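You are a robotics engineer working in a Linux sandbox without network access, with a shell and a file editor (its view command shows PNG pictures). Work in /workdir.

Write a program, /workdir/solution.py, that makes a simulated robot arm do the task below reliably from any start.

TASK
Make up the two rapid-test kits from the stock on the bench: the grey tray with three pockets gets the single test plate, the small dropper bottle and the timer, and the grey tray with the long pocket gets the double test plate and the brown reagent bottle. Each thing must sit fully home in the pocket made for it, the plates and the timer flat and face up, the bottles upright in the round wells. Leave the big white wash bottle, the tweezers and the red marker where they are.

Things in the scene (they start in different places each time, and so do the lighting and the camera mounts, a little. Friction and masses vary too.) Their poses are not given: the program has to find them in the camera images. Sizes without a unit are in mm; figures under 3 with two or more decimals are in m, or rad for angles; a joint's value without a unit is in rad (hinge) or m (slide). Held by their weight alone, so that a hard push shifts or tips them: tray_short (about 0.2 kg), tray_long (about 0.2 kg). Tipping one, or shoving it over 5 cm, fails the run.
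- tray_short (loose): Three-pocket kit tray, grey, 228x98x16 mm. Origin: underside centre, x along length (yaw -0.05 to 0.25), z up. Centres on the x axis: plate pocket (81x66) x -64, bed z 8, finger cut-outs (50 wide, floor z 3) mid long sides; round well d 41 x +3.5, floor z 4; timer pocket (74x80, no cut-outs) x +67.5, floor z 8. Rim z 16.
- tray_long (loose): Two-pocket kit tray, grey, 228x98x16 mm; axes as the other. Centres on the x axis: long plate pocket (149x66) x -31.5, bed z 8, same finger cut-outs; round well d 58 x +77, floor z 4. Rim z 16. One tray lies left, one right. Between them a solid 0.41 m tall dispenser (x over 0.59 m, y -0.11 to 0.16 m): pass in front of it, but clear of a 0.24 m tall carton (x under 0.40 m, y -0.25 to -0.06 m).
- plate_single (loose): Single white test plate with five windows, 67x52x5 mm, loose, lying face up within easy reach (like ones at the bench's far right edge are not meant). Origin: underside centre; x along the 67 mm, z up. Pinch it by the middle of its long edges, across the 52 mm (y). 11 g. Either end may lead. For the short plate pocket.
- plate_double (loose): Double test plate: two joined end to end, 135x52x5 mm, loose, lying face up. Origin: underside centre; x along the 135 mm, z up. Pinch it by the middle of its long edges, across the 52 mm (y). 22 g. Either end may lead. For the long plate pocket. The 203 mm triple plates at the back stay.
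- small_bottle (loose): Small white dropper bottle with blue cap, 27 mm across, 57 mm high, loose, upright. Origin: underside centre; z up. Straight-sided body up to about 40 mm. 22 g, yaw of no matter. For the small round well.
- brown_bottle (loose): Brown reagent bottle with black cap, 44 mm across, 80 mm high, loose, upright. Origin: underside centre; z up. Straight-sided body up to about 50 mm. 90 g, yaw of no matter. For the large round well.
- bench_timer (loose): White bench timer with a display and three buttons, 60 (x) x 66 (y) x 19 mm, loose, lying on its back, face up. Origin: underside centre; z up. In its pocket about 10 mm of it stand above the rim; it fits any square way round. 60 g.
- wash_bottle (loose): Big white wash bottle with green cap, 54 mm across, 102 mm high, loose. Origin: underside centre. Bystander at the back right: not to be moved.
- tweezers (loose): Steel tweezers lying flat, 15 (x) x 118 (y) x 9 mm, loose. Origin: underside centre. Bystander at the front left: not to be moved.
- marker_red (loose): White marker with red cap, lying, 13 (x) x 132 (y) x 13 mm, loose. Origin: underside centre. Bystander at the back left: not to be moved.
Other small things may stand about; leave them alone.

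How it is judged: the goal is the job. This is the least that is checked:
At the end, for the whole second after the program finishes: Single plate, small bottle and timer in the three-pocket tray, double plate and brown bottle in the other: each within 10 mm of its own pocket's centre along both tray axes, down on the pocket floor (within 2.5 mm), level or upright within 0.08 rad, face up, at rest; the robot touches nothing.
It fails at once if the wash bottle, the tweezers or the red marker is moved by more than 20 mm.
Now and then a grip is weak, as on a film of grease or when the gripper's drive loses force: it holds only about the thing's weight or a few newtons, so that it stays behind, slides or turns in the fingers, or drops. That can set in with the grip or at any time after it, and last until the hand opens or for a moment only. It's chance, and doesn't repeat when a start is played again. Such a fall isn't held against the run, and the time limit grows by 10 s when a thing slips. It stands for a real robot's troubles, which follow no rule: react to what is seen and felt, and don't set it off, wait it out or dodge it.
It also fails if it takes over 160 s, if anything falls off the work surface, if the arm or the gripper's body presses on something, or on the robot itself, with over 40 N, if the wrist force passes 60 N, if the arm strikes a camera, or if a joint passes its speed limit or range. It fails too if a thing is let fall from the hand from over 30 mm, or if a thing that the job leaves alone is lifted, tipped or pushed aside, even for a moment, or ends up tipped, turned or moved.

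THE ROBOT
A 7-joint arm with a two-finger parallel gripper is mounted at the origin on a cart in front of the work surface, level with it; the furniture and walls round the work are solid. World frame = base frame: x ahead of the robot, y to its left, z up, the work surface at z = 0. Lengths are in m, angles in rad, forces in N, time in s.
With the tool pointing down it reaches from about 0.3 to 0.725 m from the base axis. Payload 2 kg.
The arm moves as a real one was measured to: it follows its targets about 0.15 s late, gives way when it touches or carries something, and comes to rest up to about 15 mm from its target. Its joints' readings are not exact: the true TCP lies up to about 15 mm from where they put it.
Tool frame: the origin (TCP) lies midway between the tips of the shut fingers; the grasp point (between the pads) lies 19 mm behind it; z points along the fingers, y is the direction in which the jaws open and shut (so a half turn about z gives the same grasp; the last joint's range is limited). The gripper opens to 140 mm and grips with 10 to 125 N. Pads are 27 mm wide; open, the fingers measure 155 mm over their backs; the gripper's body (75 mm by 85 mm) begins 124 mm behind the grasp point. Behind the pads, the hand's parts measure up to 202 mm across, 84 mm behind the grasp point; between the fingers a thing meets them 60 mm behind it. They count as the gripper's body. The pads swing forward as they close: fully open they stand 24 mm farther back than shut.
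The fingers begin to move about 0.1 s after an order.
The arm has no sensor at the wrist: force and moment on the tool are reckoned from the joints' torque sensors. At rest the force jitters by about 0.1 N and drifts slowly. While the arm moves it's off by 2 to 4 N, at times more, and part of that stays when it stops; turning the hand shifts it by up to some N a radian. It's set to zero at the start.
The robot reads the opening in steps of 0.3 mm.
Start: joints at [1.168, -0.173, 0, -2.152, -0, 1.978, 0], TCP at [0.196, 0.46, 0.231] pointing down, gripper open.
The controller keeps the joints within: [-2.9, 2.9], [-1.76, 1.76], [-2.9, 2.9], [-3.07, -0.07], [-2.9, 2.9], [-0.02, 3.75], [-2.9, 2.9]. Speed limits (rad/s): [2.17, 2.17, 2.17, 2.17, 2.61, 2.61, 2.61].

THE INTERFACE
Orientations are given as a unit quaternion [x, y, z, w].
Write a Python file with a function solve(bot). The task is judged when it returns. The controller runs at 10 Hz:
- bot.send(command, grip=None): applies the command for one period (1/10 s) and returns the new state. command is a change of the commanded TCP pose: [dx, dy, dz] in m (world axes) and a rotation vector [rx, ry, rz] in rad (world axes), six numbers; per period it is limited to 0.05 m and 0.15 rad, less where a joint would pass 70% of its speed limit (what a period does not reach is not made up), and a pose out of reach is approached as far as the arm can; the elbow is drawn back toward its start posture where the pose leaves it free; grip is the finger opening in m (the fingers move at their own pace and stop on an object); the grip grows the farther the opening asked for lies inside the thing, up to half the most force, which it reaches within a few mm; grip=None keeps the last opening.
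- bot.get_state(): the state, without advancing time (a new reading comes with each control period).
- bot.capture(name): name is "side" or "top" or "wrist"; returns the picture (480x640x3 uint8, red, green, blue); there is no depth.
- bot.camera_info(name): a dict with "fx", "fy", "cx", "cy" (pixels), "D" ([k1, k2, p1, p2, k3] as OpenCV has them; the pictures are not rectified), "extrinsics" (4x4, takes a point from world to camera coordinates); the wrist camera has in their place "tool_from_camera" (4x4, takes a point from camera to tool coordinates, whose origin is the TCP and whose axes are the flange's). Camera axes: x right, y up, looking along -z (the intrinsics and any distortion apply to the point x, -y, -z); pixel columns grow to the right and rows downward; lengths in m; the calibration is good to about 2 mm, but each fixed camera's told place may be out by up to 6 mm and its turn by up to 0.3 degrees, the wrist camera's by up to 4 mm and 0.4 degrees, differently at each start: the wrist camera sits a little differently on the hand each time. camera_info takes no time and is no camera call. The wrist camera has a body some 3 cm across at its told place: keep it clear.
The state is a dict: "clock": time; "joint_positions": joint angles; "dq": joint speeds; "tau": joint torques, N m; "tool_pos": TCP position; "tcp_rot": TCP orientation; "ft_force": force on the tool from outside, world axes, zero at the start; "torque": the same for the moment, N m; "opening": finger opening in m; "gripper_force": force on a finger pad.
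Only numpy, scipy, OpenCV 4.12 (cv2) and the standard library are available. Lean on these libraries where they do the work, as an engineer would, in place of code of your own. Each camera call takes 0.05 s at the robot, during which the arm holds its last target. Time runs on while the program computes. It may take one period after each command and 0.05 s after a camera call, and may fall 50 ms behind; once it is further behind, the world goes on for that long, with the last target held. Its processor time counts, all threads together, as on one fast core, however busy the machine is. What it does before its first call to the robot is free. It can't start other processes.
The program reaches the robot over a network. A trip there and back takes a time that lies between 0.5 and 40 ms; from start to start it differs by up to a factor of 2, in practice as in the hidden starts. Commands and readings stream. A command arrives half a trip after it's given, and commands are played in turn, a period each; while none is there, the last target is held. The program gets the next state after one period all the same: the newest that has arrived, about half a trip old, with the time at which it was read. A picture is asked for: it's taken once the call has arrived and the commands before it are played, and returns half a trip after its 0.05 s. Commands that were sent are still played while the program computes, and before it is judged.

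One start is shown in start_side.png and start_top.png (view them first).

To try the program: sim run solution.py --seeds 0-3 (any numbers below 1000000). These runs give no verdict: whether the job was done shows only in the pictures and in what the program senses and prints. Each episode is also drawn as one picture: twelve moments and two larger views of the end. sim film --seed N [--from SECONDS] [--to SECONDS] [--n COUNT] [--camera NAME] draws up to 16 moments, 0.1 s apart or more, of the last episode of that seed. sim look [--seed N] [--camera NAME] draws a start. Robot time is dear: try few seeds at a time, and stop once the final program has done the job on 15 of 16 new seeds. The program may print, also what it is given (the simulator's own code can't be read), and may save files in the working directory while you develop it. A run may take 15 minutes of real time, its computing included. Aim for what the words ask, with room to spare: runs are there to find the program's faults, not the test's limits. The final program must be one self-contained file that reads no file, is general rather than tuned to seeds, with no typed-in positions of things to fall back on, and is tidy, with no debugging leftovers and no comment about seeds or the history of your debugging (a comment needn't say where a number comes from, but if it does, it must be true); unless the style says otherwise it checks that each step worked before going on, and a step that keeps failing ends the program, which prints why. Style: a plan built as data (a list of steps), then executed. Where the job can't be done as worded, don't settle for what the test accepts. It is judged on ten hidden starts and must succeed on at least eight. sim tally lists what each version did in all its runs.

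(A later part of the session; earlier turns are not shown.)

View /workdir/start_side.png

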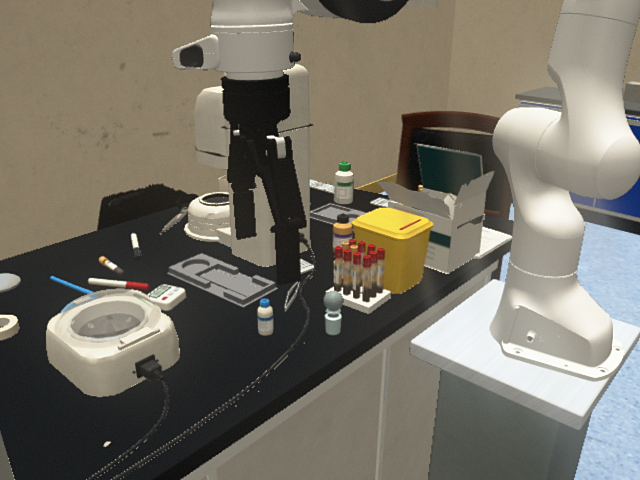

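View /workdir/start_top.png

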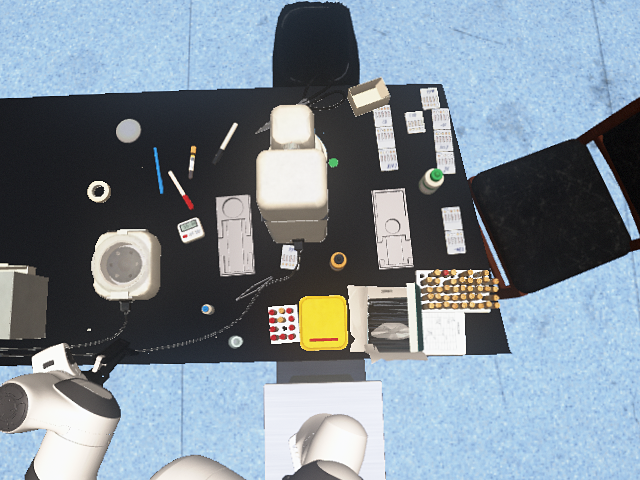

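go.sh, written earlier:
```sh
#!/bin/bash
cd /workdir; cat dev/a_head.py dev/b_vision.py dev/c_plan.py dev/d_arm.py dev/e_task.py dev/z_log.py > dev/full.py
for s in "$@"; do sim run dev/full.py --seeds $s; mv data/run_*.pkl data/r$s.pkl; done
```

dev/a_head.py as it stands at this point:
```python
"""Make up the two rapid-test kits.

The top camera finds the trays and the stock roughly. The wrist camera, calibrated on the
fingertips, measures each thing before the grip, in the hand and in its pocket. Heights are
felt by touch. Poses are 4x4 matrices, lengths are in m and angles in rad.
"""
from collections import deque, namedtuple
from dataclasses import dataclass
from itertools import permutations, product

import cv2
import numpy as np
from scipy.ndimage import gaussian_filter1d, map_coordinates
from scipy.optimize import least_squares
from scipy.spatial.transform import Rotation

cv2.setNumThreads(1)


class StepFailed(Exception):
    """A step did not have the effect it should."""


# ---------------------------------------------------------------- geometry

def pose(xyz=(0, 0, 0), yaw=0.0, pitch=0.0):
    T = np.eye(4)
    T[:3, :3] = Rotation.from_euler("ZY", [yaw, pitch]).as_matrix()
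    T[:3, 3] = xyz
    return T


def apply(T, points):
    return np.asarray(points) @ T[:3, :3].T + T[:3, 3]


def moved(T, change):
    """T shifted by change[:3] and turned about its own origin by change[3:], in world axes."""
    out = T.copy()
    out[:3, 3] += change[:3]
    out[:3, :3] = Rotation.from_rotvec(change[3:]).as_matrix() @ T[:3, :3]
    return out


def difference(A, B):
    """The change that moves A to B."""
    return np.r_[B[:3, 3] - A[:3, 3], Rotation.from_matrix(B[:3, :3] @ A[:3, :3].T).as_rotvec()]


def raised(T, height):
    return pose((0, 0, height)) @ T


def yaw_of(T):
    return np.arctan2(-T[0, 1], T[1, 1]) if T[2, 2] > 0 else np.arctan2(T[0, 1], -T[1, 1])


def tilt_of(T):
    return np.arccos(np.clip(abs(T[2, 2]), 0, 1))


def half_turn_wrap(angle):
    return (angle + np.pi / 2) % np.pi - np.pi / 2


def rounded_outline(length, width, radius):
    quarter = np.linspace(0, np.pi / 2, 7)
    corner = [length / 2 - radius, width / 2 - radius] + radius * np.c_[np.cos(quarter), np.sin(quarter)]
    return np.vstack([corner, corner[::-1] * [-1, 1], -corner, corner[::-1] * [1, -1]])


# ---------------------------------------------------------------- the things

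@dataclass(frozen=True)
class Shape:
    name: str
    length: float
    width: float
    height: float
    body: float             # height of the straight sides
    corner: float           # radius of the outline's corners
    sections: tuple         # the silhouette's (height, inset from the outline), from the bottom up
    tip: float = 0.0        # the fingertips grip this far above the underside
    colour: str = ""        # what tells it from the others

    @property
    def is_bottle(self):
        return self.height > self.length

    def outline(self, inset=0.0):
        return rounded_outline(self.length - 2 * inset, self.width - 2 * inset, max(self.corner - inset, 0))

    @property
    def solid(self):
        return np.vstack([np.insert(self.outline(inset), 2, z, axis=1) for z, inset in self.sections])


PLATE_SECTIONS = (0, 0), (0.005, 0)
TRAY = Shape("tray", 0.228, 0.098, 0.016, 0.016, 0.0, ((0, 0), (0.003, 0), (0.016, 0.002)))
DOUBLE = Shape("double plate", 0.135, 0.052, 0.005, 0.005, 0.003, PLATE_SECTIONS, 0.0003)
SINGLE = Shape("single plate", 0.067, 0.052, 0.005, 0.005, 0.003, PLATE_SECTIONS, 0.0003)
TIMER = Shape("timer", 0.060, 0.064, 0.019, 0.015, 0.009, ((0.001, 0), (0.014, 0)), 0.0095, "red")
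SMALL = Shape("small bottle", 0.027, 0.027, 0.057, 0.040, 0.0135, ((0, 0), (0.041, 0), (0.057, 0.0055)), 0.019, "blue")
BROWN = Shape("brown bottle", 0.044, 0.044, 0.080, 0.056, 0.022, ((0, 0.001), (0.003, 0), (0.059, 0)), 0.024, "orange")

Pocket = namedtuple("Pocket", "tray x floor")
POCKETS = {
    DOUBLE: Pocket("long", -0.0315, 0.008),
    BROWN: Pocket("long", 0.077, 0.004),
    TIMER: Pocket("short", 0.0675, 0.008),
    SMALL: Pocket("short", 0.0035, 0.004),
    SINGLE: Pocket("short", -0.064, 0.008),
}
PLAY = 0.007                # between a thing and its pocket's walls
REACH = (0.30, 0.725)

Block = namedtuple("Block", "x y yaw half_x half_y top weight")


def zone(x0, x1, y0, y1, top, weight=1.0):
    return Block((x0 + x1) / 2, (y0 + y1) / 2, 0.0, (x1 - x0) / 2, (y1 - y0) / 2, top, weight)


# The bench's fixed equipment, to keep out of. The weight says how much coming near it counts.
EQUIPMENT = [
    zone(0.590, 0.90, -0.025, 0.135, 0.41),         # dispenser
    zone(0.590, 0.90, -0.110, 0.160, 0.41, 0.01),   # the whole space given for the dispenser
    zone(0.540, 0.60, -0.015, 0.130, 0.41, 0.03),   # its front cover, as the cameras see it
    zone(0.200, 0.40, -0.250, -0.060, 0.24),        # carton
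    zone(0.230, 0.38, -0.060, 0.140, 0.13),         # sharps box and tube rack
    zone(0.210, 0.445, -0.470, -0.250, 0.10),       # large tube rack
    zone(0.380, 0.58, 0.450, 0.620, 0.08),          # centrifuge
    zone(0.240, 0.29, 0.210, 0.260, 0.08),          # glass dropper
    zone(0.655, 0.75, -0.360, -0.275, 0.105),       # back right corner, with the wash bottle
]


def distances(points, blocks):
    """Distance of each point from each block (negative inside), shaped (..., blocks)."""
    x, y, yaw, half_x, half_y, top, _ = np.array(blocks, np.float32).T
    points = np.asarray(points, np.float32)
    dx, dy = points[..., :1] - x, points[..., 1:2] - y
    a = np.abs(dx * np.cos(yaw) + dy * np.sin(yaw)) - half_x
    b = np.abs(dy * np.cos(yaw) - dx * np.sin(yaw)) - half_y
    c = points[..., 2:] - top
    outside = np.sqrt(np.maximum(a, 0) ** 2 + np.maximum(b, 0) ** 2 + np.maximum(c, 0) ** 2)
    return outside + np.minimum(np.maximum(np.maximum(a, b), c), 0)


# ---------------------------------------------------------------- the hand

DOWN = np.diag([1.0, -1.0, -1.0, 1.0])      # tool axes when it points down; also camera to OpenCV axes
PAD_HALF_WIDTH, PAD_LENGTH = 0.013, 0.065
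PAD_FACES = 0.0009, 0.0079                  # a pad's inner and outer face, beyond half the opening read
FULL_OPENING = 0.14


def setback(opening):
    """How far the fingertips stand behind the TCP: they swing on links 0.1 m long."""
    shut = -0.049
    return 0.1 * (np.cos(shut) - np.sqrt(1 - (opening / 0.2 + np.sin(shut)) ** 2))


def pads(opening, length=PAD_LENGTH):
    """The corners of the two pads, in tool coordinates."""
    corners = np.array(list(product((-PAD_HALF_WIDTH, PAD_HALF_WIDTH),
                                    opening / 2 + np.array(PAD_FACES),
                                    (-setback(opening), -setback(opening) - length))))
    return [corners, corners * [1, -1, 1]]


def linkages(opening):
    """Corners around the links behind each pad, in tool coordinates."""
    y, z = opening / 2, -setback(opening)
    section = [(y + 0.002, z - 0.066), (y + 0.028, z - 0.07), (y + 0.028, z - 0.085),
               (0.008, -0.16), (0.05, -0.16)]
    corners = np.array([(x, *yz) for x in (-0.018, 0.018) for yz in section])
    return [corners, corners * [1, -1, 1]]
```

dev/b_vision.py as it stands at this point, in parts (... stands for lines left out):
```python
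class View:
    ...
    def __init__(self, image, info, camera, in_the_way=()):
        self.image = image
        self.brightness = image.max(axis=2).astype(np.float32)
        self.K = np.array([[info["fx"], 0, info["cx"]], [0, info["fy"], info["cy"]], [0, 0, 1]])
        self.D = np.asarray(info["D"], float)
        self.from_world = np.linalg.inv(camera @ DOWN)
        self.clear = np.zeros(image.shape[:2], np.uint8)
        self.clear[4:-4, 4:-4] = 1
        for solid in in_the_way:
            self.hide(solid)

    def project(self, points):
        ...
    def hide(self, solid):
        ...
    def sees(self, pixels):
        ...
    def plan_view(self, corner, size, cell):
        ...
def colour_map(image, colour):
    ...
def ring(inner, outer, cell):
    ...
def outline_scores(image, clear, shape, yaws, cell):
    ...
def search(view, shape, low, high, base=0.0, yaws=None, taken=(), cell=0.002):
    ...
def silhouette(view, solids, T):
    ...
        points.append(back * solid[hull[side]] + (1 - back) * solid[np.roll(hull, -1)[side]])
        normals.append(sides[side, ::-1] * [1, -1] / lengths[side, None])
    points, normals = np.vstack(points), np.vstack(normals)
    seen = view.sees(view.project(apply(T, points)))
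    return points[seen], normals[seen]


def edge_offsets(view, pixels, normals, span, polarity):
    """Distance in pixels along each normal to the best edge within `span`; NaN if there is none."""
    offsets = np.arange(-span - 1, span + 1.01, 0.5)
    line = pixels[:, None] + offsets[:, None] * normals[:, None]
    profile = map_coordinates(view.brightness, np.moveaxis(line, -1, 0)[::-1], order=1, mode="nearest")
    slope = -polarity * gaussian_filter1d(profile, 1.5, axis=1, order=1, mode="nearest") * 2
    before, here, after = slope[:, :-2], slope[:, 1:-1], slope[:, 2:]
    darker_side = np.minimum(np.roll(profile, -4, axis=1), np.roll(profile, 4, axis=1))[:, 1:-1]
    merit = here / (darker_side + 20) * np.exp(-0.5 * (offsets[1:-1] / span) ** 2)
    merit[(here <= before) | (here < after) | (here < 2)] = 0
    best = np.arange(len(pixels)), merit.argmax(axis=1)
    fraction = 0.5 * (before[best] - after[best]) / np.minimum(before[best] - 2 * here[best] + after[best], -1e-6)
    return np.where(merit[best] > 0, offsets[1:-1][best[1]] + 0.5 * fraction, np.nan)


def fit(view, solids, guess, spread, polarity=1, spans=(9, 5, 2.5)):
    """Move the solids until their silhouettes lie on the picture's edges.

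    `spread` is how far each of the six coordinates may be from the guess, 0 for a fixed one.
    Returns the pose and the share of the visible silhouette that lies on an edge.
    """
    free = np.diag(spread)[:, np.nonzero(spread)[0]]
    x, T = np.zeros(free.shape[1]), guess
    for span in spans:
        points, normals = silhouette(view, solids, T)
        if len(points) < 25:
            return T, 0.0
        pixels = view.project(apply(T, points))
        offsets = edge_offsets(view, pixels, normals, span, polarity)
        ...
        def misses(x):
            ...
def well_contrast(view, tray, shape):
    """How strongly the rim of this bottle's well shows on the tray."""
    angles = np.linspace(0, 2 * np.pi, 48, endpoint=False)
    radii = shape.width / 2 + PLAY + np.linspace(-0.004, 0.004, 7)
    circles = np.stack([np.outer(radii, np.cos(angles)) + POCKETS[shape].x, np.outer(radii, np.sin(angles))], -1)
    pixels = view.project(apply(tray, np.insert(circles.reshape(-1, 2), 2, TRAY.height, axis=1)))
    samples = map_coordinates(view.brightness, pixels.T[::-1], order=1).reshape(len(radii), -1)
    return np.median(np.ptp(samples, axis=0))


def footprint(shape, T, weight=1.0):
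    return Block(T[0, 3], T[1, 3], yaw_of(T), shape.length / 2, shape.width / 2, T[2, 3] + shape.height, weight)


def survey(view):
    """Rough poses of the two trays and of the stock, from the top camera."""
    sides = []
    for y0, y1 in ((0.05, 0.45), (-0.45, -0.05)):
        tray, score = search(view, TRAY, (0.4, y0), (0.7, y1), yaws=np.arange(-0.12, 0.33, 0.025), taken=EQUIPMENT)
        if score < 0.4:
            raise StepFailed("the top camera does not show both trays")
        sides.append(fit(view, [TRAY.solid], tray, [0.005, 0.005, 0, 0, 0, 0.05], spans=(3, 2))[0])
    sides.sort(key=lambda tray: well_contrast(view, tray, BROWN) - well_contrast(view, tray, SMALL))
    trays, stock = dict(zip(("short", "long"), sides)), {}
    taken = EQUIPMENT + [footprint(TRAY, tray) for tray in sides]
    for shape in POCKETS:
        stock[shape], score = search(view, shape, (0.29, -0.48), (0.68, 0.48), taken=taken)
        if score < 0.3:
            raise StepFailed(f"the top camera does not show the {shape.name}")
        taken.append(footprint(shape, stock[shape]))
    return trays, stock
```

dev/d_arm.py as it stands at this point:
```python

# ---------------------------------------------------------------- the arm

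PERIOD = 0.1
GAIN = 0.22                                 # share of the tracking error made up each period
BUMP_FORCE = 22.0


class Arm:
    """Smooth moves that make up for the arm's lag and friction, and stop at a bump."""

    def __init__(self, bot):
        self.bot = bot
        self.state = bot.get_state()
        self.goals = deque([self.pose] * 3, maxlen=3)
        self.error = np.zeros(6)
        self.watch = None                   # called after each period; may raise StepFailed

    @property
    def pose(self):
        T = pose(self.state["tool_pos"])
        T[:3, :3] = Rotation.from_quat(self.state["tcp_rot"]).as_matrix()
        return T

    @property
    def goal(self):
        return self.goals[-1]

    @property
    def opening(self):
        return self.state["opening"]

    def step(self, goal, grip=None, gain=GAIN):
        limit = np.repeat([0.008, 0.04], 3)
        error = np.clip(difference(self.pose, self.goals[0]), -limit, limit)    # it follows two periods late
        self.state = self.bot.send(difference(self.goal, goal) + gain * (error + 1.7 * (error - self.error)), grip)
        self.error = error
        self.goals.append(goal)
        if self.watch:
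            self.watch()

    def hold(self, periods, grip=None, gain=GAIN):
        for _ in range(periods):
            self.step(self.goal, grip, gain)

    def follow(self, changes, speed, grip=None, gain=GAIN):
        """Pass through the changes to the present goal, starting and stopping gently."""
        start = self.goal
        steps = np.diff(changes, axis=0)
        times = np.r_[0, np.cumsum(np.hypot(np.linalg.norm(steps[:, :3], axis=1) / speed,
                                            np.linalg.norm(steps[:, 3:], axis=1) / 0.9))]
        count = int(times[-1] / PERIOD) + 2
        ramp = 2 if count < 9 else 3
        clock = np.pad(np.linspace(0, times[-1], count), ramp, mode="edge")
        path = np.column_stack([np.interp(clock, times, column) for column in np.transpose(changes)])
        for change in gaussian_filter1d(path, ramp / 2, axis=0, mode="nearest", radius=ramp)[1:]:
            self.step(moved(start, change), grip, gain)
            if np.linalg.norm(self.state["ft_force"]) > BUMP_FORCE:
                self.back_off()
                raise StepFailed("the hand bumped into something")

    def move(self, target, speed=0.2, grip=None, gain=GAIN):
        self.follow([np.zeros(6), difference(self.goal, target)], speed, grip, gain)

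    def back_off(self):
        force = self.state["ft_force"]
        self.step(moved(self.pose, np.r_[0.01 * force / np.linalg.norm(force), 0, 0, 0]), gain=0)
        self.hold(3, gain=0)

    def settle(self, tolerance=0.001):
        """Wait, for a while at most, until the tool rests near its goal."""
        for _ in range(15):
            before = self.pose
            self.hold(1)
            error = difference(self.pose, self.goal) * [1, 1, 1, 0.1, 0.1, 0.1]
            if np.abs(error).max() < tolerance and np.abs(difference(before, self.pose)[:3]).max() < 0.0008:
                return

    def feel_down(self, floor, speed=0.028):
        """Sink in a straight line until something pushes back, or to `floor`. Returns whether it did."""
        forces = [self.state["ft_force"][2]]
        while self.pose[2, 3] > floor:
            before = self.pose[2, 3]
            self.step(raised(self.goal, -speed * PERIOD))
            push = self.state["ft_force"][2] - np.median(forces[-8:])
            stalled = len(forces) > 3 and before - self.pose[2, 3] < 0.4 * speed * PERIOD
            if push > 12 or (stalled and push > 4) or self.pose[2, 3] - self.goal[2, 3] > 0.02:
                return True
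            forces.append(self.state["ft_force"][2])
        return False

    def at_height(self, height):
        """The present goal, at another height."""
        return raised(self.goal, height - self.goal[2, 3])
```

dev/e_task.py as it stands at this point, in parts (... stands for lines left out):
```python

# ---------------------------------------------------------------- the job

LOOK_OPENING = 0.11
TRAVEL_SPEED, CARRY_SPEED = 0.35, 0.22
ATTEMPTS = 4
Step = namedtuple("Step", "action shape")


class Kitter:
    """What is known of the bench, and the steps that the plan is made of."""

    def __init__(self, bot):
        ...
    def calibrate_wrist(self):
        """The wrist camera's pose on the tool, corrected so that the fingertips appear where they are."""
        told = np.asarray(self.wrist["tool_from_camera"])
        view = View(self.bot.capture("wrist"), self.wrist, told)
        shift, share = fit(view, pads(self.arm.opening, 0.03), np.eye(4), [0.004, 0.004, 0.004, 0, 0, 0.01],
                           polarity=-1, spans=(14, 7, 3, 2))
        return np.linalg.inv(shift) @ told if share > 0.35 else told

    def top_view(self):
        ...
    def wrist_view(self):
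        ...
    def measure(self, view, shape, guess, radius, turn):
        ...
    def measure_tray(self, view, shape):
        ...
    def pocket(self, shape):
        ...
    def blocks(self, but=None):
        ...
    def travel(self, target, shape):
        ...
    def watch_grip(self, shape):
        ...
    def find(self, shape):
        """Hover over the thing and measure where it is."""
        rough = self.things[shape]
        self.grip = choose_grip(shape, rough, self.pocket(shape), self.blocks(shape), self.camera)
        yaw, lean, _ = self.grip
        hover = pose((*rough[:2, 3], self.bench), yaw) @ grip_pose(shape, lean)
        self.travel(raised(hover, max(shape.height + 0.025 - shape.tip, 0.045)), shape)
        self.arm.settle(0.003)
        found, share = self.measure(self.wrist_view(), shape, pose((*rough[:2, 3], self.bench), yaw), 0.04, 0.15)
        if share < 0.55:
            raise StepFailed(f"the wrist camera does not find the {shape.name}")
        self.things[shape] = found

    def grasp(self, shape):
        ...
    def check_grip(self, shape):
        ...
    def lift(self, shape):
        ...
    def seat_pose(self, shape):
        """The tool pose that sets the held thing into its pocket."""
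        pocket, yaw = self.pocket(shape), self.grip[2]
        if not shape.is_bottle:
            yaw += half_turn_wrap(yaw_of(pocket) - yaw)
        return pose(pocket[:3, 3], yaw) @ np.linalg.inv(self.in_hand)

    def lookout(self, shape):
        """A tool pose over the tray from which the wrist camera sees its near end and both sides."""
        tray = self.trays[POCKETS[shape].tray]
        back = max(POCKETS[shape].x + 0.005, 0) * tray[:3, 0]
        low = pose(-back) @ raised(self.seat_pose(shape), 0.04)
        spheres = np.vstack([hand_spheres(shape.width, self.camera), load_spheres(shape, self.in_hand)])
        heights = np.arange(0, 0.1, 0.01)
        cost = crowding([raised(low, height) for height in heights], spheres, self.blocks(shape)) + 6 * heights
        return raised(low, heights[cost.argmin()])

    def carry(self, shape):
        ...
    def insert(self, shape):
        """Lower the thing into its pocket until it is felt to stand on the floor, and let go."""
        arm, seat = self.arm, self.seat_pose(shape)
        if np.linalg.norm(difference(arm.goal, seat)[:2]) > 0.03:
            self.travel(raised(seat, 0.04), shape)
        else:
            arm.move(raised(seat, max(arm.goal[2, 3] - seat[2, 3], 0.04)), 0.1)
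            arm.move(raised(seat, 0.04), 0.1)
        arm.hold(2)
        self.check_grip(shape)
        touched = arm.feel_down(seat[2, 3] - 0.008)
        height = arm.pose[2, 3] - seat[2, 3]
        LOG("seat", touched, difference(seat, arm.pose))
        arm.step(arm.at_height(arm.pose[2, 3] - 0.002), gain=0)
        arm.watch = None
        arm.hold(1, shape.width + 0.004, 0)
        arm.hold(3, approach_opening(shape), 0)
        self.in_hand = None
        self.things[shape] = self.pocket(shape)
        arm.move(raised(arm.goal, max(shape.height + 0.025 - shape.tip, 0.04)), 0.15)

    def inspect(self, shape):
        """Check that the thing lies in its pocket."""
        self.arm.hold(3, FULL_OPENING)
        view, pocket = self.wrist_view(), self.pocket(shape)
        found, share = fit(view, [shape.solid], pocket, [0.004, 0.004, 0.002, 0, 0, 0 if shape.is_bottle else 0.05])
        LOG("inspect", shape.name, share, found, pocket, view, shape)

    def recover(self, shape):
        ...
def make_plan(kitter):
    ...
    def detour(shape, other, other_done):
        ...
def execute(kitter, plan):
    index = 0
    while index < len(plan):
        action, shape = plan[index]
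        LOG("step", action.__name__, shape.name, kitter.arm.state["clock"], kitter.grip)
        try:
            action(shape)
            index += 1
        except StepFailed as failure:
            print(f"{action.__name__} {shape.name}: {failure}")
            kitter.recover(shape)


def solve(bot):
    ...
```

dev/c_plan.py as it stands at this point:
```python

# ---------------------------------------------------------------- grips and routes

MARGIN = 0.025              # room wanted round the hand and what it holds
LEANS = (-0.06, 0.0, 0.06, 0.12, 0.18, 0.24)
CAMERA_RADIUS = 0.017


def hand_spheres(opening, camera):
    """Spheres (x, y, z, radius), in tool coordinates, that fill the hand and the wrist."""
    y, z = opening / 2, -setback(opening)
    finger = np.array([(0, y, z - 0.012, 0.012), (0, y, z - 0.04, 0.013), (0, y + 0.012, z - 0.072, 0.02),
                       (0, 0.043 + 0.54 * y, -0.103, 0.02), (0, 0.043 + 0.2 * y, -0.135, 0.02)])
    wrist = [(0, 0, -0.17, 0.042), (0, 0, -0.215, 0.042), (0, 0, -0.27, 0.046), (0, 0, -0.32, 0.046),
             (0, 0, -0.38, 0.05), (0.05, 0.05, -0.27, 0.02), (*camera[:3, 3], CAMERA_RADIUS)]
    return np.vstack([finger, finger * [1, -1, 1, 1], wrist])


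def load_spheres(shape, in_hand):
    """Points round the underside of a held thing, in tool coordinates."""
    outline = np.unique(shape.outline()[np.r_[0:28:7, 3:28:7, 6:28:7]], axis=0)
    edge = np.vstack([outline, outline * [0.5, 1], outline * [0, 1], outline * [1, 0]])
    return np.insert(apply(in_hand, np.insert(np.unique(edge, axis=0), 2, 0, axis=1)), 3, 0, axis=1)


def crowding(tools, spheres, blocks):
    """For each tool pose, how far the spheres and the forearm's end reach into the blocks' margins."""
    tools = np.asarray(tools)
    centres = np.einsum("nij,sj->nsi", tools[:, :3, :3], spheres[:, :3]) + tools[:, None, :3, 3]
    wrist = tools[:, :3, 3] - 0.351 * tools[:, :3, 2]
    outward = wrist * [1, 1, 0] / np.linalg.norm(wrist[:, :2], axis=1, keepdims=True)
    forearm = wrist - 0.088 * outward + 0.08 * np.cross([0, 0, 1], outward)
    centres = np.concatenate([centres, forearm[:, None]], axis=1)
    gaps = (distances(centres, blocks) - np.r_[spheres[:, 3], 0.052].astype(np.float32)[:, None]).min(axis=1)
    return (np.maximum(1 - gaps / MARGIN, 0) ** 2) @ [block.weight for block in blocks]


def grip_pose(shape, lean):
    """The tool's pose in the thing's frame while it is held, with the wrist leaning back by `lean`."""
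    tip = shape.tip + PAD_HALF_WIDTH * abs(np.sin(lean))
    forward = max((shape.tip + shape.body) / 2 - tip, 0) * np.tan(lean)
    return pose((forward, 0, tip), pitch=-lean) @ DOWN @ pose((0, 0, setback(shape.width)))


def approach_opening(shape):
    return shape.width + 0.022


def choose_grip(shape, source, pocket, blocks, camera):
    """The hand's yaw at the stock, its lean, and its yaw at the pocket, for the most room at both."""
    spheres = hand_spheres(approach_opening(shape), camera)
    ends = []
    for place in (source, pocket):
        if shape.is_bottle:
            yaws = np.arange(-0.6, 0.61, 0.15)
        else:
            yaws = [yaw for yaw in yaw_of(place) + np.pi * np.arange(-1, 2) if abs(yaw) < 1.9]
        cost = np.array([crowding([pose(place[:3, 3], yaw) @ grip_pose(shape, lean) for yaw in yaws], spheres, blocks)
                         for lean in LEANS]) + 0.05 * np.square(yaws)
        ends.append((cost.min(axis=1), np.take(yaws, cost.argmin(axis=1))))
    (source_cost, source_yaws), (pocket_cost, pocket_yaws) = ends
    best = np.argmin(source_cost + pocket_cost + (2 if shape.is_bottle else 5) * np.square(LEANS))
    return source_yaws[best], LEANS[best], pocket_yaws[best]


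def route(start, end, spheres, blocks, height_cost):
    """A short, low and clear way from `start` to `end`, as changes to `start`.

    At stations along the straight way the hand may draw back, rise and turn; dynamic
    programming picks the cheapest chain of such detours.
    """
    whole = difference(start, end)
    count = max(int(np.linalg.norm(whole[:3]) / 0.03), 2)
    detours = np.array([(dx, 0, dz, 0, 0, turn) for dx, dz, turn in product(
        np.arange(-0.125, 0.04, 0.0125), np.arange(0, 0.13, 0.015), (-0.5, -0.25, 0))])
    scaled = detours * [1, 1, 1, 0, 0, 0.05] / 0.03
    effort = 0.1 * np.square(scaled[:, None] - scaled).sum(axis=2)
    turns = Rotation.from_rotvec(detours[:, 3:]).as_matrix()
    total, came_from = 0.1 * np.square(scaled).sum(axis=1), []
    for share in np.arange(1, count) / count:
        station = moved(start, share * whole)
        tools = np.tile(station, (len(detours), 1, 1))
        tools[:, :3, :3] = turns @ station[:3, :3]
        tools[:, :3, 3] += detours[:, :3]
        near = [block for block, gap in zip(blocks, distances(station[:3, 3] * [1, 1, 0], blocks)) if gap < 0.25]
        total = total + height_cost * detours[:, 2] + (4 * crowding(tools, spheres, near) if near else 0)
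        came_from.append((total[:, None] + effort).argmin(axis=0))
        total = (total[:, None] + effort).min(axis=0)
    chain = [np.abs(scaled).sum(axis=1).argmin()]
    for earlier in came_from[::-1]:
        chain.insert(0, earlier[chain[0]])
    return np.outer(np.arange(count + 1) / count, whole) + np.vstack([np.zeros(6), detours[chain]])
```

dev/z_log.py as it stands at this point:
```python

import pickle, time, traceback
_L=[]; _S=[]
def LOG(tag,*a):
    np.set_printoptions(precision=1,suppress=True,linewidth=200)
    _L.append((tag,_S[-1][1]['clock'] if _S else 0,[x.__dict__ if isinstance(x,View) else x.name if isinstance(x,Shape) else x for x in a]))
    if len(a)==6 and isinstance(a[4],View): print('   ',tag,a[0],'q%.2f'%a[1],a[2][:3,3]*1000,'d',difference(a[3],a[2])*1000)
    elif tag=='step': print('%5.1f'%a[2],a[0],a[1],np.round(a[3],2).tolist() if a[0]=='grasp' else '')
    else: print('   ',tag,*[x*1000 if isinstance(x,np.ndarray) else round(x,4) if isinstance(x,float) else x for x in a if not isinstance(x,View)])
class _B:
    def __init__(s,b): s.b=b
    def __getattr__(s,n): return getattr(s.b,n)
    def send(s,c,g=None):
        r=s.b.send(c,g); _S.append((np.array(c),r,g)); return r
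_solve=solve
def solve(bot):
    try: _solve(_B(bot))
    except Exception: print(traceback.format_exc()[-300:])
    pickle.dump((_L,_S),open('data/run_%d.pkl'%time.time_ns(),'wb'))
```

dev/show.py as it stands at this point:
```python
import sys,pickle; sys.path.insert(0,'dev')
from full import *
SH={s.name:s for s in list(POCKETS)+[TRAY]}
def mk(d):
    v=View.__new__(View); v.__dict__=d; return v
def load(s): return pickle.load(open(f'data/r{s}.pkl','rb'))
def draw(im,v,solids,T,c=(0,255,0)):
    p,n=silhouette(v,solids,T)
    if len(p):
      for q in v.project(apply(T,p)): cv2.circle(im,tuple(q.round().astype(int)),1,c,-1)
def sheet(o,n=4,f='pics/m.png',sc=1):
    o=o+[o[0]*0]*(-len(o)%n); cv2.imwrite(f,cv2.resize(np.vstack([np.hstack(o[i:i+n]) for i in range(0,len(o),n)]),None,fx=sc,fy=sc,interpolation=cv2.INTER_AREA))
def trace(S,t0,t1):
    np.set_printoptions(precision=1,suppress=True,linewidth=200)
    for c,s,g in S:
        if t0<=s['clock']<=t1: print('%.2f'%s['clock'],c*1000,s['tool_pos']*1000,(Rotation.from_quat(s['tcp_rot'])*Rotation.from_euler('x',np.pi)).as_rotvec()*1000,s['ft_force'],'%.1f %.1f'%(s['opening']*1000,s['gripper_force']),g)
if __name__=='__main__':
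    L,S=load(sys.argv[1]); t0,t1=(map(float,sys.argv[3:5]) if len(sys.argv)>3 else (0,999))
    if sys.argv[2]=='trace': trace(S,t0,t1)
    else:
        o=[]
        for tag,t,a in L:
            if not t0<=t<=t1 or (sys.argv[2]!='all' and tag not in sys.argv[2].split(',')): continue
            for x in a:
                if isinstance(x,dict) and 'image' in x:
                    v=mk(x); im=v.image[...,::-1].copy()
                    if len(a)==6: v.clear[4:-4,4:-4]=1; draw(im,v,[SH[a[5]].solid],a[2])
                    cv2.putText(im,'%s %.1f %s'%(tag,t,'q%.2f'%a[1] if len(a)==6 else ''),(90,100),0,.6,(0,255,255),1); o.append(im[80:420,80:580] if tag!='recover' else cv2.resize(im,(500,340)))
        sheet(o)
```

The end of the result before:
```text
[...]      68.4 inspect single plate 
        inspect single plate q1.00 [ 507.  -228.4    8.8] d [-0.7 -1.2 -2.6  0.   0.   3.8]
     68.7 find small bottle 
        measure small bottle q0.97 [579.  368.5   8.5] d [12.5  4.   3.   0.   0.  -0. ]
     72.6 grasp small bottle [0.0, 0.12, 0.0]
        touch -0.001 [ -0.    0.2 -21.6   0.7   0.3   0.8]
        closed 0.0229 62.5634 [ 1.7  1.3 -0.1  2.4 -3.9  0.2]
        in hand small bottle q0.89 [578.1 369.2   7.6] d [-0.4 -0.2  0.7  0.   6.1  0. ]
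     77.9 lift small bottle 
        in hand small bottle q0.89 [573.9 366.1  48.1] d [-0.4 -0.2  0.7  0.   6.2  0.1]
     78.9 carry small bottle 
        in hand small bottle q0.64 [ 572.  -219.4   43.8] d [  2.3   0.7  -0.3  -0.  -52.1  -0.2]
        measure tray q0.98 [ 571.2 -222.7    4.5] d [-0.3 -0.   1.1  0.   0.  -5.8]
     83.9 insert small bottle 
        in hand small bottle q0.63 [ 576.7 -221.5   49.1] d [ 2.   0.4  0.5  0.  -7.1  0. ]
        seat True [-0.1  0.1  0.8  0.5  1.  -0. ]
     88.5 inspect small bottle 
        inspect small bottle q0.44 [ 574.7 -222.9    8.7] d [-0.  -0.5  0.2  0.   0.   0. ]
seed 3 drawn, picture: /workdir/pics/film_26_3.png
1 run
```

```bash
cd /workdir; python3 - <<'E'
s=open('dev/a_head.py').read()
s=s.replace('''    zone(0.240, 0.29, 0.210, 0.260, 0.08), ''','''    zone(0.360, 0.44, 0.120, 0.230, 0.01, 0.3),     # front left, with the tweezers
    zone(0.240, 0.29, 0.210, 0.260, 0.08), ''')
s=s.replace("((0, 0), (0.003, 0), (0.016, 0.002))","((0, 0.0003), (0.002, 0.0003), (0.016, 0.002))")
open('dev/a_head.py','w').write(s)

s=open('dev/b_vision.py').read()
a=s.index('def edge_offsets'); b=s.index('def fit(')
s=s[:a]+'''def edge_offsets(view, pixels, normals, span, polarity):
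    """Distance in pixels along each normal to the best edge within `span`; NaN if there is none.

    `polarity` is 1 for a thing brighter than its background, -1 for a darker one, 0 for any colour.
    """
    offsets = np.arange(-span - 1, span + 1.01, 0.5)
    line = (pixels[:, None] + offsets[:, None] * normals[:, None]).astype(np.float32)
    colours = cv2.remap(view.image, line, None, cv2.INTER_LINEAR).astype(np.float32)
    if polarity:
        profile = colours.max(axis=2)
        slope = -2 * polarity * gaussian_filter1d(profile, 1.5, axis=1, order=1, mode="nearest")
        merit = slope / (np.minimum(np.roll(profile, -4, axis=1), np.roll(profile, 4, axis=1)) + 20)
    else:
        slope = 2 * np.abs(gaussian_filter1d(colours, 1.5, axis=1, order=1, mode="nearest")).max(axis=2)
        merit = np.sqrt(slope)
    before, here, after = slope[:, :-2], slope[:, 1:-1], slope[:, 2:]
    merit = merit[:, 1:-1] * np.exp(-0.5 * (offsets[1:-1] / span) ** 2)
    merit[(here <= before) | (here < after) | (here < 2)] = 0
    best = np.arange(len(pixels)), merit.argmax(axis=1)
    fraction = 0.5 * (before[best] - after[best]) / np.minimum(before[best] - 2 * here[best] + after[best], -1e-6)
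    return np.where(merit[best] > 0, offsets[1:-1][best[1]] + 0.5 * fraction, np.nan)


'''+s[b:]
s=s.replace("        self.brightness = image.max(axis=2).astype(np.float32)\n","").replace("map_coordinates(view.brightness, pixels.T[::-1], order=1)","map_coordinates(view.image.max(axis=2), pixels.T[::-1], float, order=1)")
s=s.replace('''def footprint(''','''def markings(view):
    """The picture's fine detail, with the lighting evened out."""
    grey = view.image.min(axis=2).astype(np.float32)
    detail = cv2.GaussianBlur(grey, (0, 0), 1) - cv2.GaussianBlur(grey, (0, 0), 4)
    return np.clip(128 + 50 * detail / np.sqrt(cv2.GaussianBlur(detail ** 2, (0, 0), 6) + 4), 0, 255).astype(np.uint8)


class HeldLook:
    """The markings of a thing in the hand, which stay put in the wrist picture unless it slips."""

    def __init__(self, view, solid):
        inside = np.zeros_like(view.clear)
        cv2.fillConvexPoly(inside, cv2.convexHull(view.project(solid).astype(np.int32)), 1)
        inside = cv2.erode(inside & view.clear, np.ones((13, 13), np.uint8))
        self.markings = markings(view)
        self.spots = cv2.goodFeaturesToTrack(view.image.min(axis=2), 30, 0.05, 5, mask=inside)

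    def shift(self, view):
        """How far, in pixels, the markings have moved."""
        if self.spots is None:
            return 0.0
        spots, tracked, _ = cv2.calcOpticalFlowPyrLK(self.markings, markings(view), self.spots, None,
                                                     winSize=(13, 13), maxLevel=0)
        return np.percentile(np.where(tracked, np.linalg.norm(spots - self.spots, axis=2), 99), 60)


def footprint(''')
s=s.replace('''        stock[shape], score = search(view, shape, (0.29, -0.48), (0.68, 0.48), taken=taken)
        if score < 0.3:
            raise StepFailed(f"the top camera does not show the {shape.name}")
''','''        stock[shape] = locate(view, shape, taken)
''').replace('''def survey(view):''','''def locate(view, shape, taken):
    """Rough pose of a thing anywhere within reach, from the top camera."""
    found, score = search(view, shape, (0.29, -0.48), (0.70, 0.48), taken=taken)
    if score < 0.4:
        raise StepFailed(f"the top camera does not show the {shape.name}")
    return found


def survey(view):''').replace("taken = EQUIPMENT + [footprint(TRAY","taken = SOLID_EQUIPMENT + [footprint(TRAY").replace("taken=EQUIPMENT)","taken=SOLID_EQUIPMENT)")
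open('dev/b_vision.py','w').write(s)
s=open('dev/a_head.py').read()
s=s.replace("with the wash bottle\n]\n","with the wash bottle\n]\nSOLID_EQUIPMENT = [block for block in EQUIPMENT if block.weight == 1]\n").replace("REACH = (0.30, 0.725)\n","")
open('dev/a_head.py','w').write(s)
s=open('dev/d_arm.py').read()
s=s.replace("axis=1) / 0.9))]","axis=1) / 0.8))]")
open('dev/d_arm.py','w').write(s)
E
cat > dev/e_task.py <<'E'

# ---------------------------------------------------------------- the job

LOOK_OPENING = 0.11
SQUEEZE = 0.016             # a grip asks for this much less than the thing's width
FIRM_GRIP = 25.0
TRAVEL_SPEED, CARRY_SPEED = 0.35, 0.2
LIFT, APPROACH = 0.03, 0.04
ATTEMPTS = 5


@dataclass
class Load:
    """A thing in the hand."""
    shape: Shape
    in_hand: np.ndarray     # its pose in tool coordinates
    picked_at: np.ndarray   # the tool's pose when it was gripped
    from_bench: bool        # rather than from a tray, where its height is less sure
    opening: float
    look: HeldLook


class Kitter:
    """What is known of the bench, and the actions that the plan is made of."""

    def __init__(self, bot):
        self.bot = bot
        self.arm = Arm(bot)
        self.parking = self.arm.pose
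        self.wrist = bot.camera_info("wrist")
        self.camera = self.calibrate_wrist()
        self.trays, self.things = survey(self.top_view())
        self.bench = 0.0        # the bench's height, as last felt
        self.grip = None
        self.load = None
        self.felt_home = False  # whether the last thing set down was felt to reach its pocket's floor
        self.lost = set()       # things to look for with the top camera
        self.home = set()

    # -- seeing

    def calibrate_wrist(self):
        """The wrist camera's pose on the tool, corrected so that the fingertips appear where they are."""
        told = np.asarray(self.wrist["tool_from_camera"])
        view = View(self.bot.capture("wrist"), self.wrist, told)
        shift, share = fit(view, pads(self.arm.opening, 0.03), np.eye(4), [0.004, 0.004, 0.004, 0, 0, 0.01],
                           polarity=-1, spans=(14, 7, 3, 2))
        return np.linalg.inv(shift) @ told if share > 0.45 else told

    def top_view(self):
        info = self.bot.camera_info("top")
        return View(self.bot.capture("top"), info, np.linalg.inv(info["extrinsics"]))

    def wrist_view(self):
        image = self.bot.capture("wrist")
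        self.arm.state = self.bot.get_state()
        tool, opening = self.arm.pose, self.arm.opening
        return View(image, self.wrist, tool @ self.camera,
                    [apply(tool, part) for part in pads(opening) + linkages(opening)])

    def measure(self, view, shape, guess, turn, polarity=1, z_spread=0.008):
        """The pose of a level thing within 4 cm and `turn` of `guess`, or None if it is not there."""
        yaws = yaw_of(guess) + np.arange(-turn, turn + 0.001, 0.003 / shape.length)
        rough, score = search(view, shape, guess[:2, 3] - 0.04, guess[:2, 3] + 0.04, guess[2, 3], yaws, cell=0.0015)
        spread = [0.004, 0.004, z_spread, 0, 0, 0 if shape.is_bottle else 0.05]
        sight = rough[:3, 3] - np.linalg.inv(view.from_world)[:3, 3]
        starts = [moved(rough, np.r_[sight / sight[2] * dz, 0, 0, 0]) for dz in (0, -z_spread, z_spread)]
        spans = (9, 5, 2.5) if polarity else (4, 2.5)
        found, share = max((fit(view, [shape.solid], start, spread, polarity, spans) for start in starts),
                           key=lambda result: result[1])
        LOG("measure", shape.name + " s%.2f" % score, share, found, guess, view, shape)
        return found if share > 0.55 and score > (0.3 if shape is not TRAY else 0) else None

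    def pocket(self, shape):
        pocket = POCKETS[shape]
        return self.trays[pocket.tray] @ pose((pocket.x, 0, pocket.floor))

    def on_tray(self, T):
        return distances(T[:3, 3] * [1, 1, 0], [footprint(TRAY, tray) for tray in self.trays.values()]).min() < 0

    def overhang(self, shape):
        """How far the thing's outline reaches beyond that of one centred in its pocket."""
        offset = np.linalg.inv(self.pocket(shape)) @ self.things[shape]
        if shape.is_bottle:
            return np.linalg.norm(offset[:2, 3])
        outline = apply(offset, np.insert(shape.outline(), 2, 0, axis=1))[:, :2]
        return (np.abs(outline) - [shape.length / 2, shape.width / 2]).max()

    # -- moving

    def blocks(self, but=None):
        return (EQUIPMENT + [footprint(TRAY, tray) for tray in self.trays.values()]
                + [footprint(shape, T) for shape, T in self.things.items() if shape is not but])

    def loaded_spheres(self):
        shape = self.load.shape
        return np.vstack([hand_spheres(shape.width, self.camera), load_spheres(shape, self.load.in_hand)])

    def travel(self, target):
        """Go to `target` by a clear way: with the hand open, or lower and slower with a load."""
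        if self.load:
            way = route(self.arm.goal, target, self.loaded_spheres(), self.blocks(self.load.shape), height_cost=1.5)
            self.arm.follow(way, CARRY_SPEED)
        else:
            way = route(self.arm.goal, target, hand_spheres(LOOK_OPENING, self.camera), self.blocks(), height_cost=0.2)
            self.arm.follow(way, TRAVEL_SPEED, LOOK_OPENING)

    def seat_pose(self, shape):
        """The tool pose that sets the held thing into its pocket."""
        pocket, yaw = self.pocket(shape), self.grip.pocket_yaw
        if not shape.is_bottle:
            yaw += half_turn_wrap(yaw_of(pocket) - yaw)
        return pose(pocket[:3, 3], yaw) @ np.linalg.inv(self.load.in_hand)

    def lookout(self, shape):
        """A tool pose over the tray from which the wrist camera sees its near end and both sides."""
        back = max(POCKETS[shape].x + 0.005, 0) * self.pocket(shape)[:3, 0]
        low = pose(-back) @ raised(self.seat_pose(shape), APPROACH)
        heights = np.arange(0, 0.1, 0.01)
        cost = crowding([raised(low, height) for height in heights], self.loaded_spheres(), self.blocks(shape))
        return raised(low, heights[np.argmin(cost + 6 * heights)])

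    # -- holding

    def watch_grip(self):
        if self.arm.opening < self.load.opening - 0.003:
            raise StepFailed("it slipped from the grip")

    def check_grip(self):
        """Fail if the load has moved in the fingers. Returns the wrist view, with the load hidden."""
        view = self.wrist_view()
        shift = self.load.look.shift(view)
        LOG("in hand", self.load.shape.name, float(shift), self.arm.state["gripper_force"], view)
        if shift > 3:
            raise StepFailed("it has moved in the fingers")
        view.hide(apply(self.arm.pose @ self.load.in_hand, self.load.shape.solid))
        return view

    def release(self, shape):
        """Let go where the hand is, and rise clear of the thing."""
        arm = self.arm
        arm.watch, self.load = None, None
        arm.step(arm.at_height(arm.pose[2, 3] - 0.002), gain=0)
        arm.hold(1, shape.width + 0.004, gain=0)
        arm.hold(3, shape.width + 0.016, gain=0)
        arm.move(raised(arm.goal, hover_height(shape)), 0.15)

    # -- the actions

    def find(self, shape):
        """Hover over the thing and measure where it is."""
        if shape in self.lost:
            self.travel(self.parking)
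            self.arm.hold(2)
            others = [footprint(other, T) for other, T in self.things.items() if other is not shape]
            view = self.top_view()
            LOG("recover", view)
            self.things[shape] = locate(view, shape, SOLID_EQUIPMENT + others)
            self.lost.remove(shape)
        rough = self.things[shape]
        on_tray = self.on_tray(rough)
        self.grip = choose_grip(shape, rough, self.pocket(shape), self.blocks(shape), self.camera)
        guess = pose((*rough[:2, 3], self.bench + 0.01 * on_tray), self.grip.source_yaw)
        self.travel(raised(guess @ grip_pose(shape, self.grip.lean), hover_height(shape)))
        self.arm.settle(0.003)
        found = self.measure(self.wrist_view(), shape, guess, turn=0.4, polarity=0 if on_tray else 1)
        if found is None:
            self.lost.add(shape)
            raise StepFailed("the wrist camera does not find it")
        self.things[shape] = found
        if self.overhang(shape) < PLAY - 0.001:
            self.home.add(shape)

    def grasp(self, shape):
        """Lower the fingers round the thing, by feel where they can reach the bench, and close them."""
        arm, thing, yaw = self.arm, self.things[shape], self.grip.source_yaw
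        if not shape.is_bottle:
            yaw += half_turn_wrap(yaw_of(thing) - yaw)
        rest, opening, from_bench = pose(thing[:3, 3], yaw), approach_opening(shape), not self.on_tray(thing)
        target = rest @ grip_pose(shape, self.grip.lean)
        arm.move(raised(target, arm.goal[2, 3] - target[2, 3]), 0.1, opening)
        if shape.is_bottle:
            arm.move(raised(target, 0.02), 0.08)
        if shape is BROWN:      # too tall for the fingertips to reach the bench beside it
            arm.move(target, 0.035)
            arm.hold(1)
        else:
            swing = setback(opening) - setback(shape.width)
            if not arm.feel_down(target[2, 3] - shape.tip - 0.025):
                raise StepFailed("the fingers find no bench beside it")
            touch = arm.pose[2, 3]
            height = touch + swing + shape.tip
            if from_bench:
                self.bench = rest[2, 3] = rest[2, 3] + height - target[2, 3]
            else:
                height = max(touch + swing, target[2, 3])
            LOG("touch", height - target[2, 3], difference(target, arm.pose))
            arm.step(arm.at_height(touch + swing), gain=0)
            arm.hold(2, gain=0)
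            if height > touch + swing + 0.002:
                arm.move(arm.at_height(height), 0.05)
                arm.hold(2)
        arm.hold(1, shape.width + 0.006, gain=0)
        arm.hold(3, shape.width - SQUEEZE, gain=0)
        LOG("closed", arm.opening, arm.state["gripper_force"], difference(target, arm.pose))
        if not -0.009 < arm.opening - shape.width < 0.003 or arm.state["gripper_force"] < FIRM_GRIP:
            self.release(shape)
            raise StepFailed("the fingers have no firm hold of it")
        view = self.wrist_view()
        in_hand = np.linalg.inv(arm.pose) @ rest
        in_hand[1, 3] = 0       # the jaws centre it
        self.load = Load(shape, in_hand, arm.pose, from_bench, arm.opening,
                         HeldLook(view, apply(arm.pose @ in_hand, shape.solid)))
        LOG("in hand", shape.name, 0.0, arm.state["gripper_force"], view)
        arm.watch = self.watch_grip

    def lift(self, shape):
        self.arm.move(raised(self.arm.goal, LIFT), 0.1)
        self.arm.hold(2)
        self.check_grip()

    def carry(self, shape):
        """Bring the thing over its tray and measure where the tray is."""
        self.travel(self.lookout(shape))
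        self.arm.settle(0.003)
        name = POCKETS[shape].tray
        tray = self.measure(self.check_grip(), TRAY, self.trays[name], turn=0.06)
        if tray is None:
            raise StepFailed("the wrist camera does not find its tray")
        self.trays[name] = tray

    def insert(self, shape):
        """Lower the thing into its pocket until it is felt to stand on the floor, and let go."""
        arm, load, seat = self.arm, self.load, self.seat_pose(shape)
        depth = TRAY.height - POCKETS[shape].floor
        if np.linalg.norm(difference(arm.goal, seat)[:2]) > 0.03:
            self.travel(raised(seat, APPROACH))
        else:
            arm.move(raised(seat, max(arm.goal[2, 3] - seat[2, 3], APPROACH)), 0.1)
            if arm.goal[2, 3] - seat[2, 3] > APPROACH + 0.005:
                arm.move(raised(seat, APPROACH), 0.1)
        arm.hold(2)
        self.check_grip()
        arm.feel_down(seat[2, 3] - 0.008)
        by_sight = arm.pose[2, 3] - seat[2, 3]
        by_rise = arm.pose[2, 3] - load.picked_at[2, 3] - POCKETS[shape].floor
        self.felt_home = load.from_bench and (by_sight + by_rise) / 2 < 0.6 * depth
        LOG("seat", self.felt_home, by_sight, by_rise, difference(seat, arm.pose))
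        if load.from_bench and not self.felt_home:
            raise StepFailed("it stands on the pocket's rim")
        self.things[shape] = arm.pose @ load.in_hand
        self.release(shape)

    def inspect(self, shape):
        """Check that the thing lies in its pocket."""
        self.arm.hold(3, LOOK_OPENING)
        found = self.measure(self.wrist_view(), shape, self.pocket(shape), turn=0.15, polarity=0, z_spread=0.002)
        if found is None:
            raise StepFailed("it is not seen in its pocket")
        self.things[shape] = found
        LOG("overhang", self.overhang(shape))
        if self.overhang(shape) > PLAY + (0.002 if self.felt_home else -0.001):
            raise StepFailed("it is not within its pocket")
        self.home.add(shape)

    def recover(self):
        """Leave the hand empty and clear: a thing that is still held goes back to where it lay."""
        arm, load = self.arm, self.load
        arm.watch = None
        if load:
            shape = load.shape
            self.things[shape] = arm.pose @ load.in_hand
            arm.hold(3)
            LOG("recover", self.wrist_view())
            if arm.opening > shape.width - SQUEEZE + 0.002:
                self.put_back()
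            self.release(shape)
        elif arm.goal[2, 3] < 0.1:
            arm.move(raised(arm.goal, 0.04), 0.1)

    def put_back(self):
        arm, load = self.arm, self.load
        if np.linalg.norm(difference(arm.goal, load.picked_at)[:2]) > 0.02:
            arm.move(raised(arm.goal, 0.025), 0.1)
            self.travel(raised(load.picked_at, LIFT + 0.025))
        self.things[load.shape] = load.picked_at @ load.in_hand
        arm.feel_down(load.picked_at[2, 3] - 0.004)


Step = namedtuple("Step", "action shape")
ACTIONS = Kitter.find, Kitter.grasp, Kitter.lift, Kitter.carry, Kitter.insert, Kitter.inspect


def make_plan(kitter):
    """The steps, with the things in the order that has the least carried over other things."""
    def in_the_way(shape, other, place):
        right, left = sorted((kitter.things[shape][1, 3], kitter.pocket(shape)[1, 3]))
        return other.height if right - 0.03 < place[1, 3] < left + 0.03 and place[0, 3] < 0.6 else 0

    costs = {(first, later): (in_the_way(first, later, kitter.things[later])
                              + in_the_way(later, first, kitter.pocket(first)))
             for first, later in permutations(POCKETS, 2)}
    order = min(permutations(POCKETS), key=lambda order: sum(costs[pair] for pair in combinations(order, 2)))
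    return [Step(action, shape) for shape in order for action in ACTIONS]


def execute(kitter, plan):
    """Run the steps in turn. After a failure the thing's steps begin again, a few times at most."""
    failures, index = Counter(), 0
    while index < len(plan):
        action, shape = plan[index]
        index += 1
        if shape in kitter.home:
            continue
        LOG("step", action.__name__, shape.name, kitter.arm.state["clock"], kitter.grip)
        try:
            action(kitter, shape)
        except StepFailed as failure:
            report = f"{action.__name__} {shape.name}: {failure}"
            print(report)
            kitter.recover()
            failures[shape] += 1
            if failures[shape] == ATTEMPTS:
                raise StepFailed(f"{ATTEMPTS} attempts failed, the last at {report}") from None
            index = plan.index(Step(ACTIONS[0], shape))


def solve(bot):
    try:
        kitter = Kitter(bot)
        execute(kitter, make_plan(kitter))
        print("Both kits are made up.")
    except StepFailed as failure:
        print(f"Stopped: {failure}")
E
python3 - <<'E'
s=open('dev/a_head.py').read()
s=s.replace("import deque, namedtuple","import Counter, deque, namedtuple").replace("import permutations, product","import combinations, permutations, product")
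open('dev/a_head.py','w').write(s)
s=open('dev/c_plan.py').read()
s=s.replace("CAMERA_RADIUS = 0.017\n",'CAMERA_RADIUS = 0.017\nGrip = namedtuple("Grip", "source_yaw lean pocket_yaw")\n').replace("return source_yaws[best], LEANS[best], pocket_yaws[best]","return Grip(source_yaws[best], LEANS[best], pocket_yaws[best])")
s=s.replace("def choose_grip",'''def hover_height(shape):
    """How far above its grip the hand is clear of the thing."""
    return max(shape.height + 0.025 - shape.tip, 0.045)


def choose_grip''')
open('dev/c_plan.py','w').write(s)
s=open('dev/z_log.py').read()
s=s.replace("[x.__dict__ if","[dict(x.__dict__) if").replace("    pickle.dump((_L","""    for _,_,a in _L:
        for x in a:
            if isinstance(x,dict): x['image']=cv2.imencode('.jpg',x['image'],[1,98,cv2.IMWRITE_JPEG_SAMPLING_FACTOR,cv2.IMWRITE_JPEG_SAMPLING_FACTOR_444])[1]; x['clear']=cv2.imencode('.png',x['clear'])[1]
    pickle.dump((_L""")
open('dev/z_log.py','w').write(s)
s=open('dev/show.py').read()
s=s.replace("v.__dict__=d;","v.__dict__=dict(d); v.image=cv2.imdecode(d['image'],1); v.clear=cv2.imdecode(d['clear'],0);")
open('dev/show.py','w').write(s)
E
cat > dev/brief.sh <<'E'
#!/bin/bash
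for s in "$@"; do (dev/go1.sh $s > data/o$s.txt 2>&1); python3 - $s <<'P'
import sys,re
L=open(f'data/o{sys.argv[1]}.txt').read().split('\n'); out=[]
for l in L:
    t=l.strip()
    if re.match(r'[\d.]+ find',t): out.append('\n'+t)
    elif re.match(r'[\d.]+ grasp',t): out.append(t[t.index('['):])
    elif re.match(r'[\d.]+ (lift|carry|insert|inspect)',t) or not t or 'drawn' in t or t in('1 run','printed:'): pass
    elif t.startswith('measure'): out.append('M('+' '.join(re.search(r's(-?[\d.]+) q([\d.]+)',t).groups())+')')
    elif t.startswith('in hand'): out.append('h%.1f/%.0f'%tuple(map(float,t.split()[-2:])))
    elif t.startswith('touch'): out.append('T%.1f'%(1000*float(t.split()[1])))
    elif t.startswith('closed'): out.append('C%.1f'%(1000*float(t.split()[1])))
    elif t.startswith('seat'): out.append('seat %.1f %.1f'%tuple(1000*float(x) for x in t.split()[2:4]))
    elif t.startswith('overhang'): out.append('OV%.1f'%(1000*float(t.split()[1])))
    elif t.startswith('peaks'): out.append(t[t.index('{'):])
    else: out.append('\n** '+t)
print(' '.join(out))
P
done
E
cp dev/go.sh dev/go1.sh; chmod +x dev/*.sh; dev/brief.sh 4 5 6
```

```text

** seed 4: ran (96.92 s, 4.9 s of it while the program computed) {'wrist_N': 14.42, 'joint_speed': 0.44} 
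0.0 find brown bottle M(0.69 0.81) [-0.15, 0.12, -0.3] C40.8 h0.0/62 h0.1/62 h0.3/62 M(0.40 0.98) h0.3/62 seat 2.2 1.6 M(0.70 0.85) OV4.0 
18.3 find double plate M(0.82 0.99) [0.06, 0.12, -0.0] T-0.9 C47.6 h0.0/64 h0.0/64 h0.1/64 M(0.47 0.98) h0.1/64 seat 7.9 5.3 
** insert double plate: it stands on the pocket's rim 
** recover 
35.2 find double plate M(0.87 0.99) [0.05, 0.12, 0.01] T-0.6 C47.6 h0.0/64 h0.0/64 h0.1/64 M(0.46 0.94) h0.1/64 seat 1.3 -0.8 M(0.61 0.88) OV2.1 
46.8 find timer M(0.83 1.00) [0.1, -0.06, -0.03] T-0.2 C59.2 h0.0/63 h0.0/63 h0.2/63 M(0.47 0.99) h0.2/63 seat 2.4 0.5 M(0.65 0.70) OV0.6 
63.2 find small bottle M(1.00 0.98) [0.0, 0.18, -0.15] T-2.7 C22.7 h0.0/60 h2.7/8 h2.7/8 M(0.46 0.93) h2.7/8 seat -6.5 -6.1 M(1.00 0.97) OV5.1 
79.3 find single plate M(0.88 1.00) [-0.0, -0.06, -0.03] T-0.5 C47.6 h0.0/65 h0.1/63 h0.1/63 M(0.32 0.98) h0.1/63 seat 1.1 -1.4 M(0.48 0.56) OV21.4 
** inspect single plate: it is not within its pocket 
93.5 find single plate M(0.50 0.97) 
** Both kits are made up.

** seed 5: ran (124.32 s, 5.38 s of it while the program computed) {'wrist_N': 14.31, 'joint_speed': 0.44} 
0.0 find brown bottle M(0.70 0.78) [0.6, 0.06, 0.45] C40.3 h0.0/62 h0.1/62 h1.9/9 M(0.48 0.86) h2.2/9 seat 5.9 1.3 M(0.70 0.83) OV3.5 
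21.3 find timer M(0.61 0.86) [0.26, 0.12, 0.03] T-2.8 C58.7 h0.0/65 h0.1/65 h0.2/65 M(0.49 0.96) h0.2/65 seat 1.6 0.5 M(0.64 0.77) OV1.4 
37.9 find double plate M(0.88 0.99) [-0.05, 0.12, -0.04] T-0.7 C47.6 h0.0/65 h0.1/64 h0.2/64 M(0.47 0.98) h0.2/64 seat 2.4 -0.2 M(0.48 0.86) OV3.2 
55.4 find small bottle M(1.00 0.98) [0.0, 0.12, 0.0] T-7.8 C22.4 h0.0/62 h0.1/62 h0.4/62 M(0.46 0.93) h0.4/62 seat 0.4 0.6 M(1.00 0.79) OV2.4 
73.4 find single plate M(0.90 1.00) [-0.0, -0.06, 0.03] T-0.7 C47.6 h0.0/65 h0.0/63 h0.3/63 M(0.32 0.98) h0.3/63 seat 1.7 -1.0 M(0.52 0.66) OV21.3 
** inspect single plate: it is not within its pocket 
93.3 find single plate M(0.53 0.69) [0.03, -0.06, 0.04] T0.0 C36.0 
** grasp single plate: the fingers have no firm hold of it 
100.7 find single plate M(0.53 0.67) [0.04, -0.06, 0.04] T0.0 C36.0 
** grasp single plate: the fingers have no firm hold of it 
108.1 find single plate M(0.53 0.68) [0.03, -0.06, 0.04] T0.0 C36.0 
** grasp single plate: the fingers have no firm hold of it 
115.5 find single plate M(0.53 0.68) [0.03, -0.06, 0.04] T0.0 C36.0 
** grasp single plate: the fingers have no firm hold of it 
** Stopped: 5 attempts failed, the last at grasp single plate: the fingers have no firm hold of it

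** seed 6: ran (90.42 s, 5.22 s of it while the program computed) {'wrist_N': 17.32, 'joint_speed': 0.43} 
0.0 find timer M(0.84 1.00) [0.35, -0.06, 0.06] T-0.6 C59.2 h0.0/63 h0.1/63 h0.1/63 M(0.47 1.00) h0.1/63 seat 1.7 0.9 M(0.58 0.70) OV1.0 
18.1 find brown bottle M(0.70 0.77) [0.0, 0.18, -0.3] C40.6 h0.0/62 h0.1/62 h0.2/62 M(0.44 0.99) h0.2/62 seat 6.8 0.0 M(0.69 0.70) OV2.1 
33.8 find double plate M(0.86 0.99) [0.13, 0.12, 0.05] T-0.6 C47.6 h0.0/64 h0.0/64 h0.1/64 M(0.45 0.94) h0.1/64 seat 1.6 -0.4 M(0.53 0.90) OV2.4 
47.5 find small bottle M(1.00 1.00) [0.0, 0.18, 0.0] T-4.1 C22.4 h0.0/62 h1.7/66 h1.8/66 M(0.47 0.89) h1.8/66 seat 3.0 2.9 M(1.00 0.98) OV2.3 
63.3 find single plate M(0.85 1.00) [-0.15, -0.06, 0.06] T-0.6 C47.9 h0.0/63 h0.1/63 h0.0/63 M(0.33 1.00) h0.1/63 seat 1.2 0.3 M(0.48 0.57) OV21.0 
** inspect single plate: it is not within its pocket 
79.3 find single plate M(0.46 0.67) [0.06, 0.18, 0.07] T0.0 C36.0 
** grasp single plate: the fingers have no firm hold of it 
87.7 find single plate M(0.46 0.99) 
** Both kits are made up.
```

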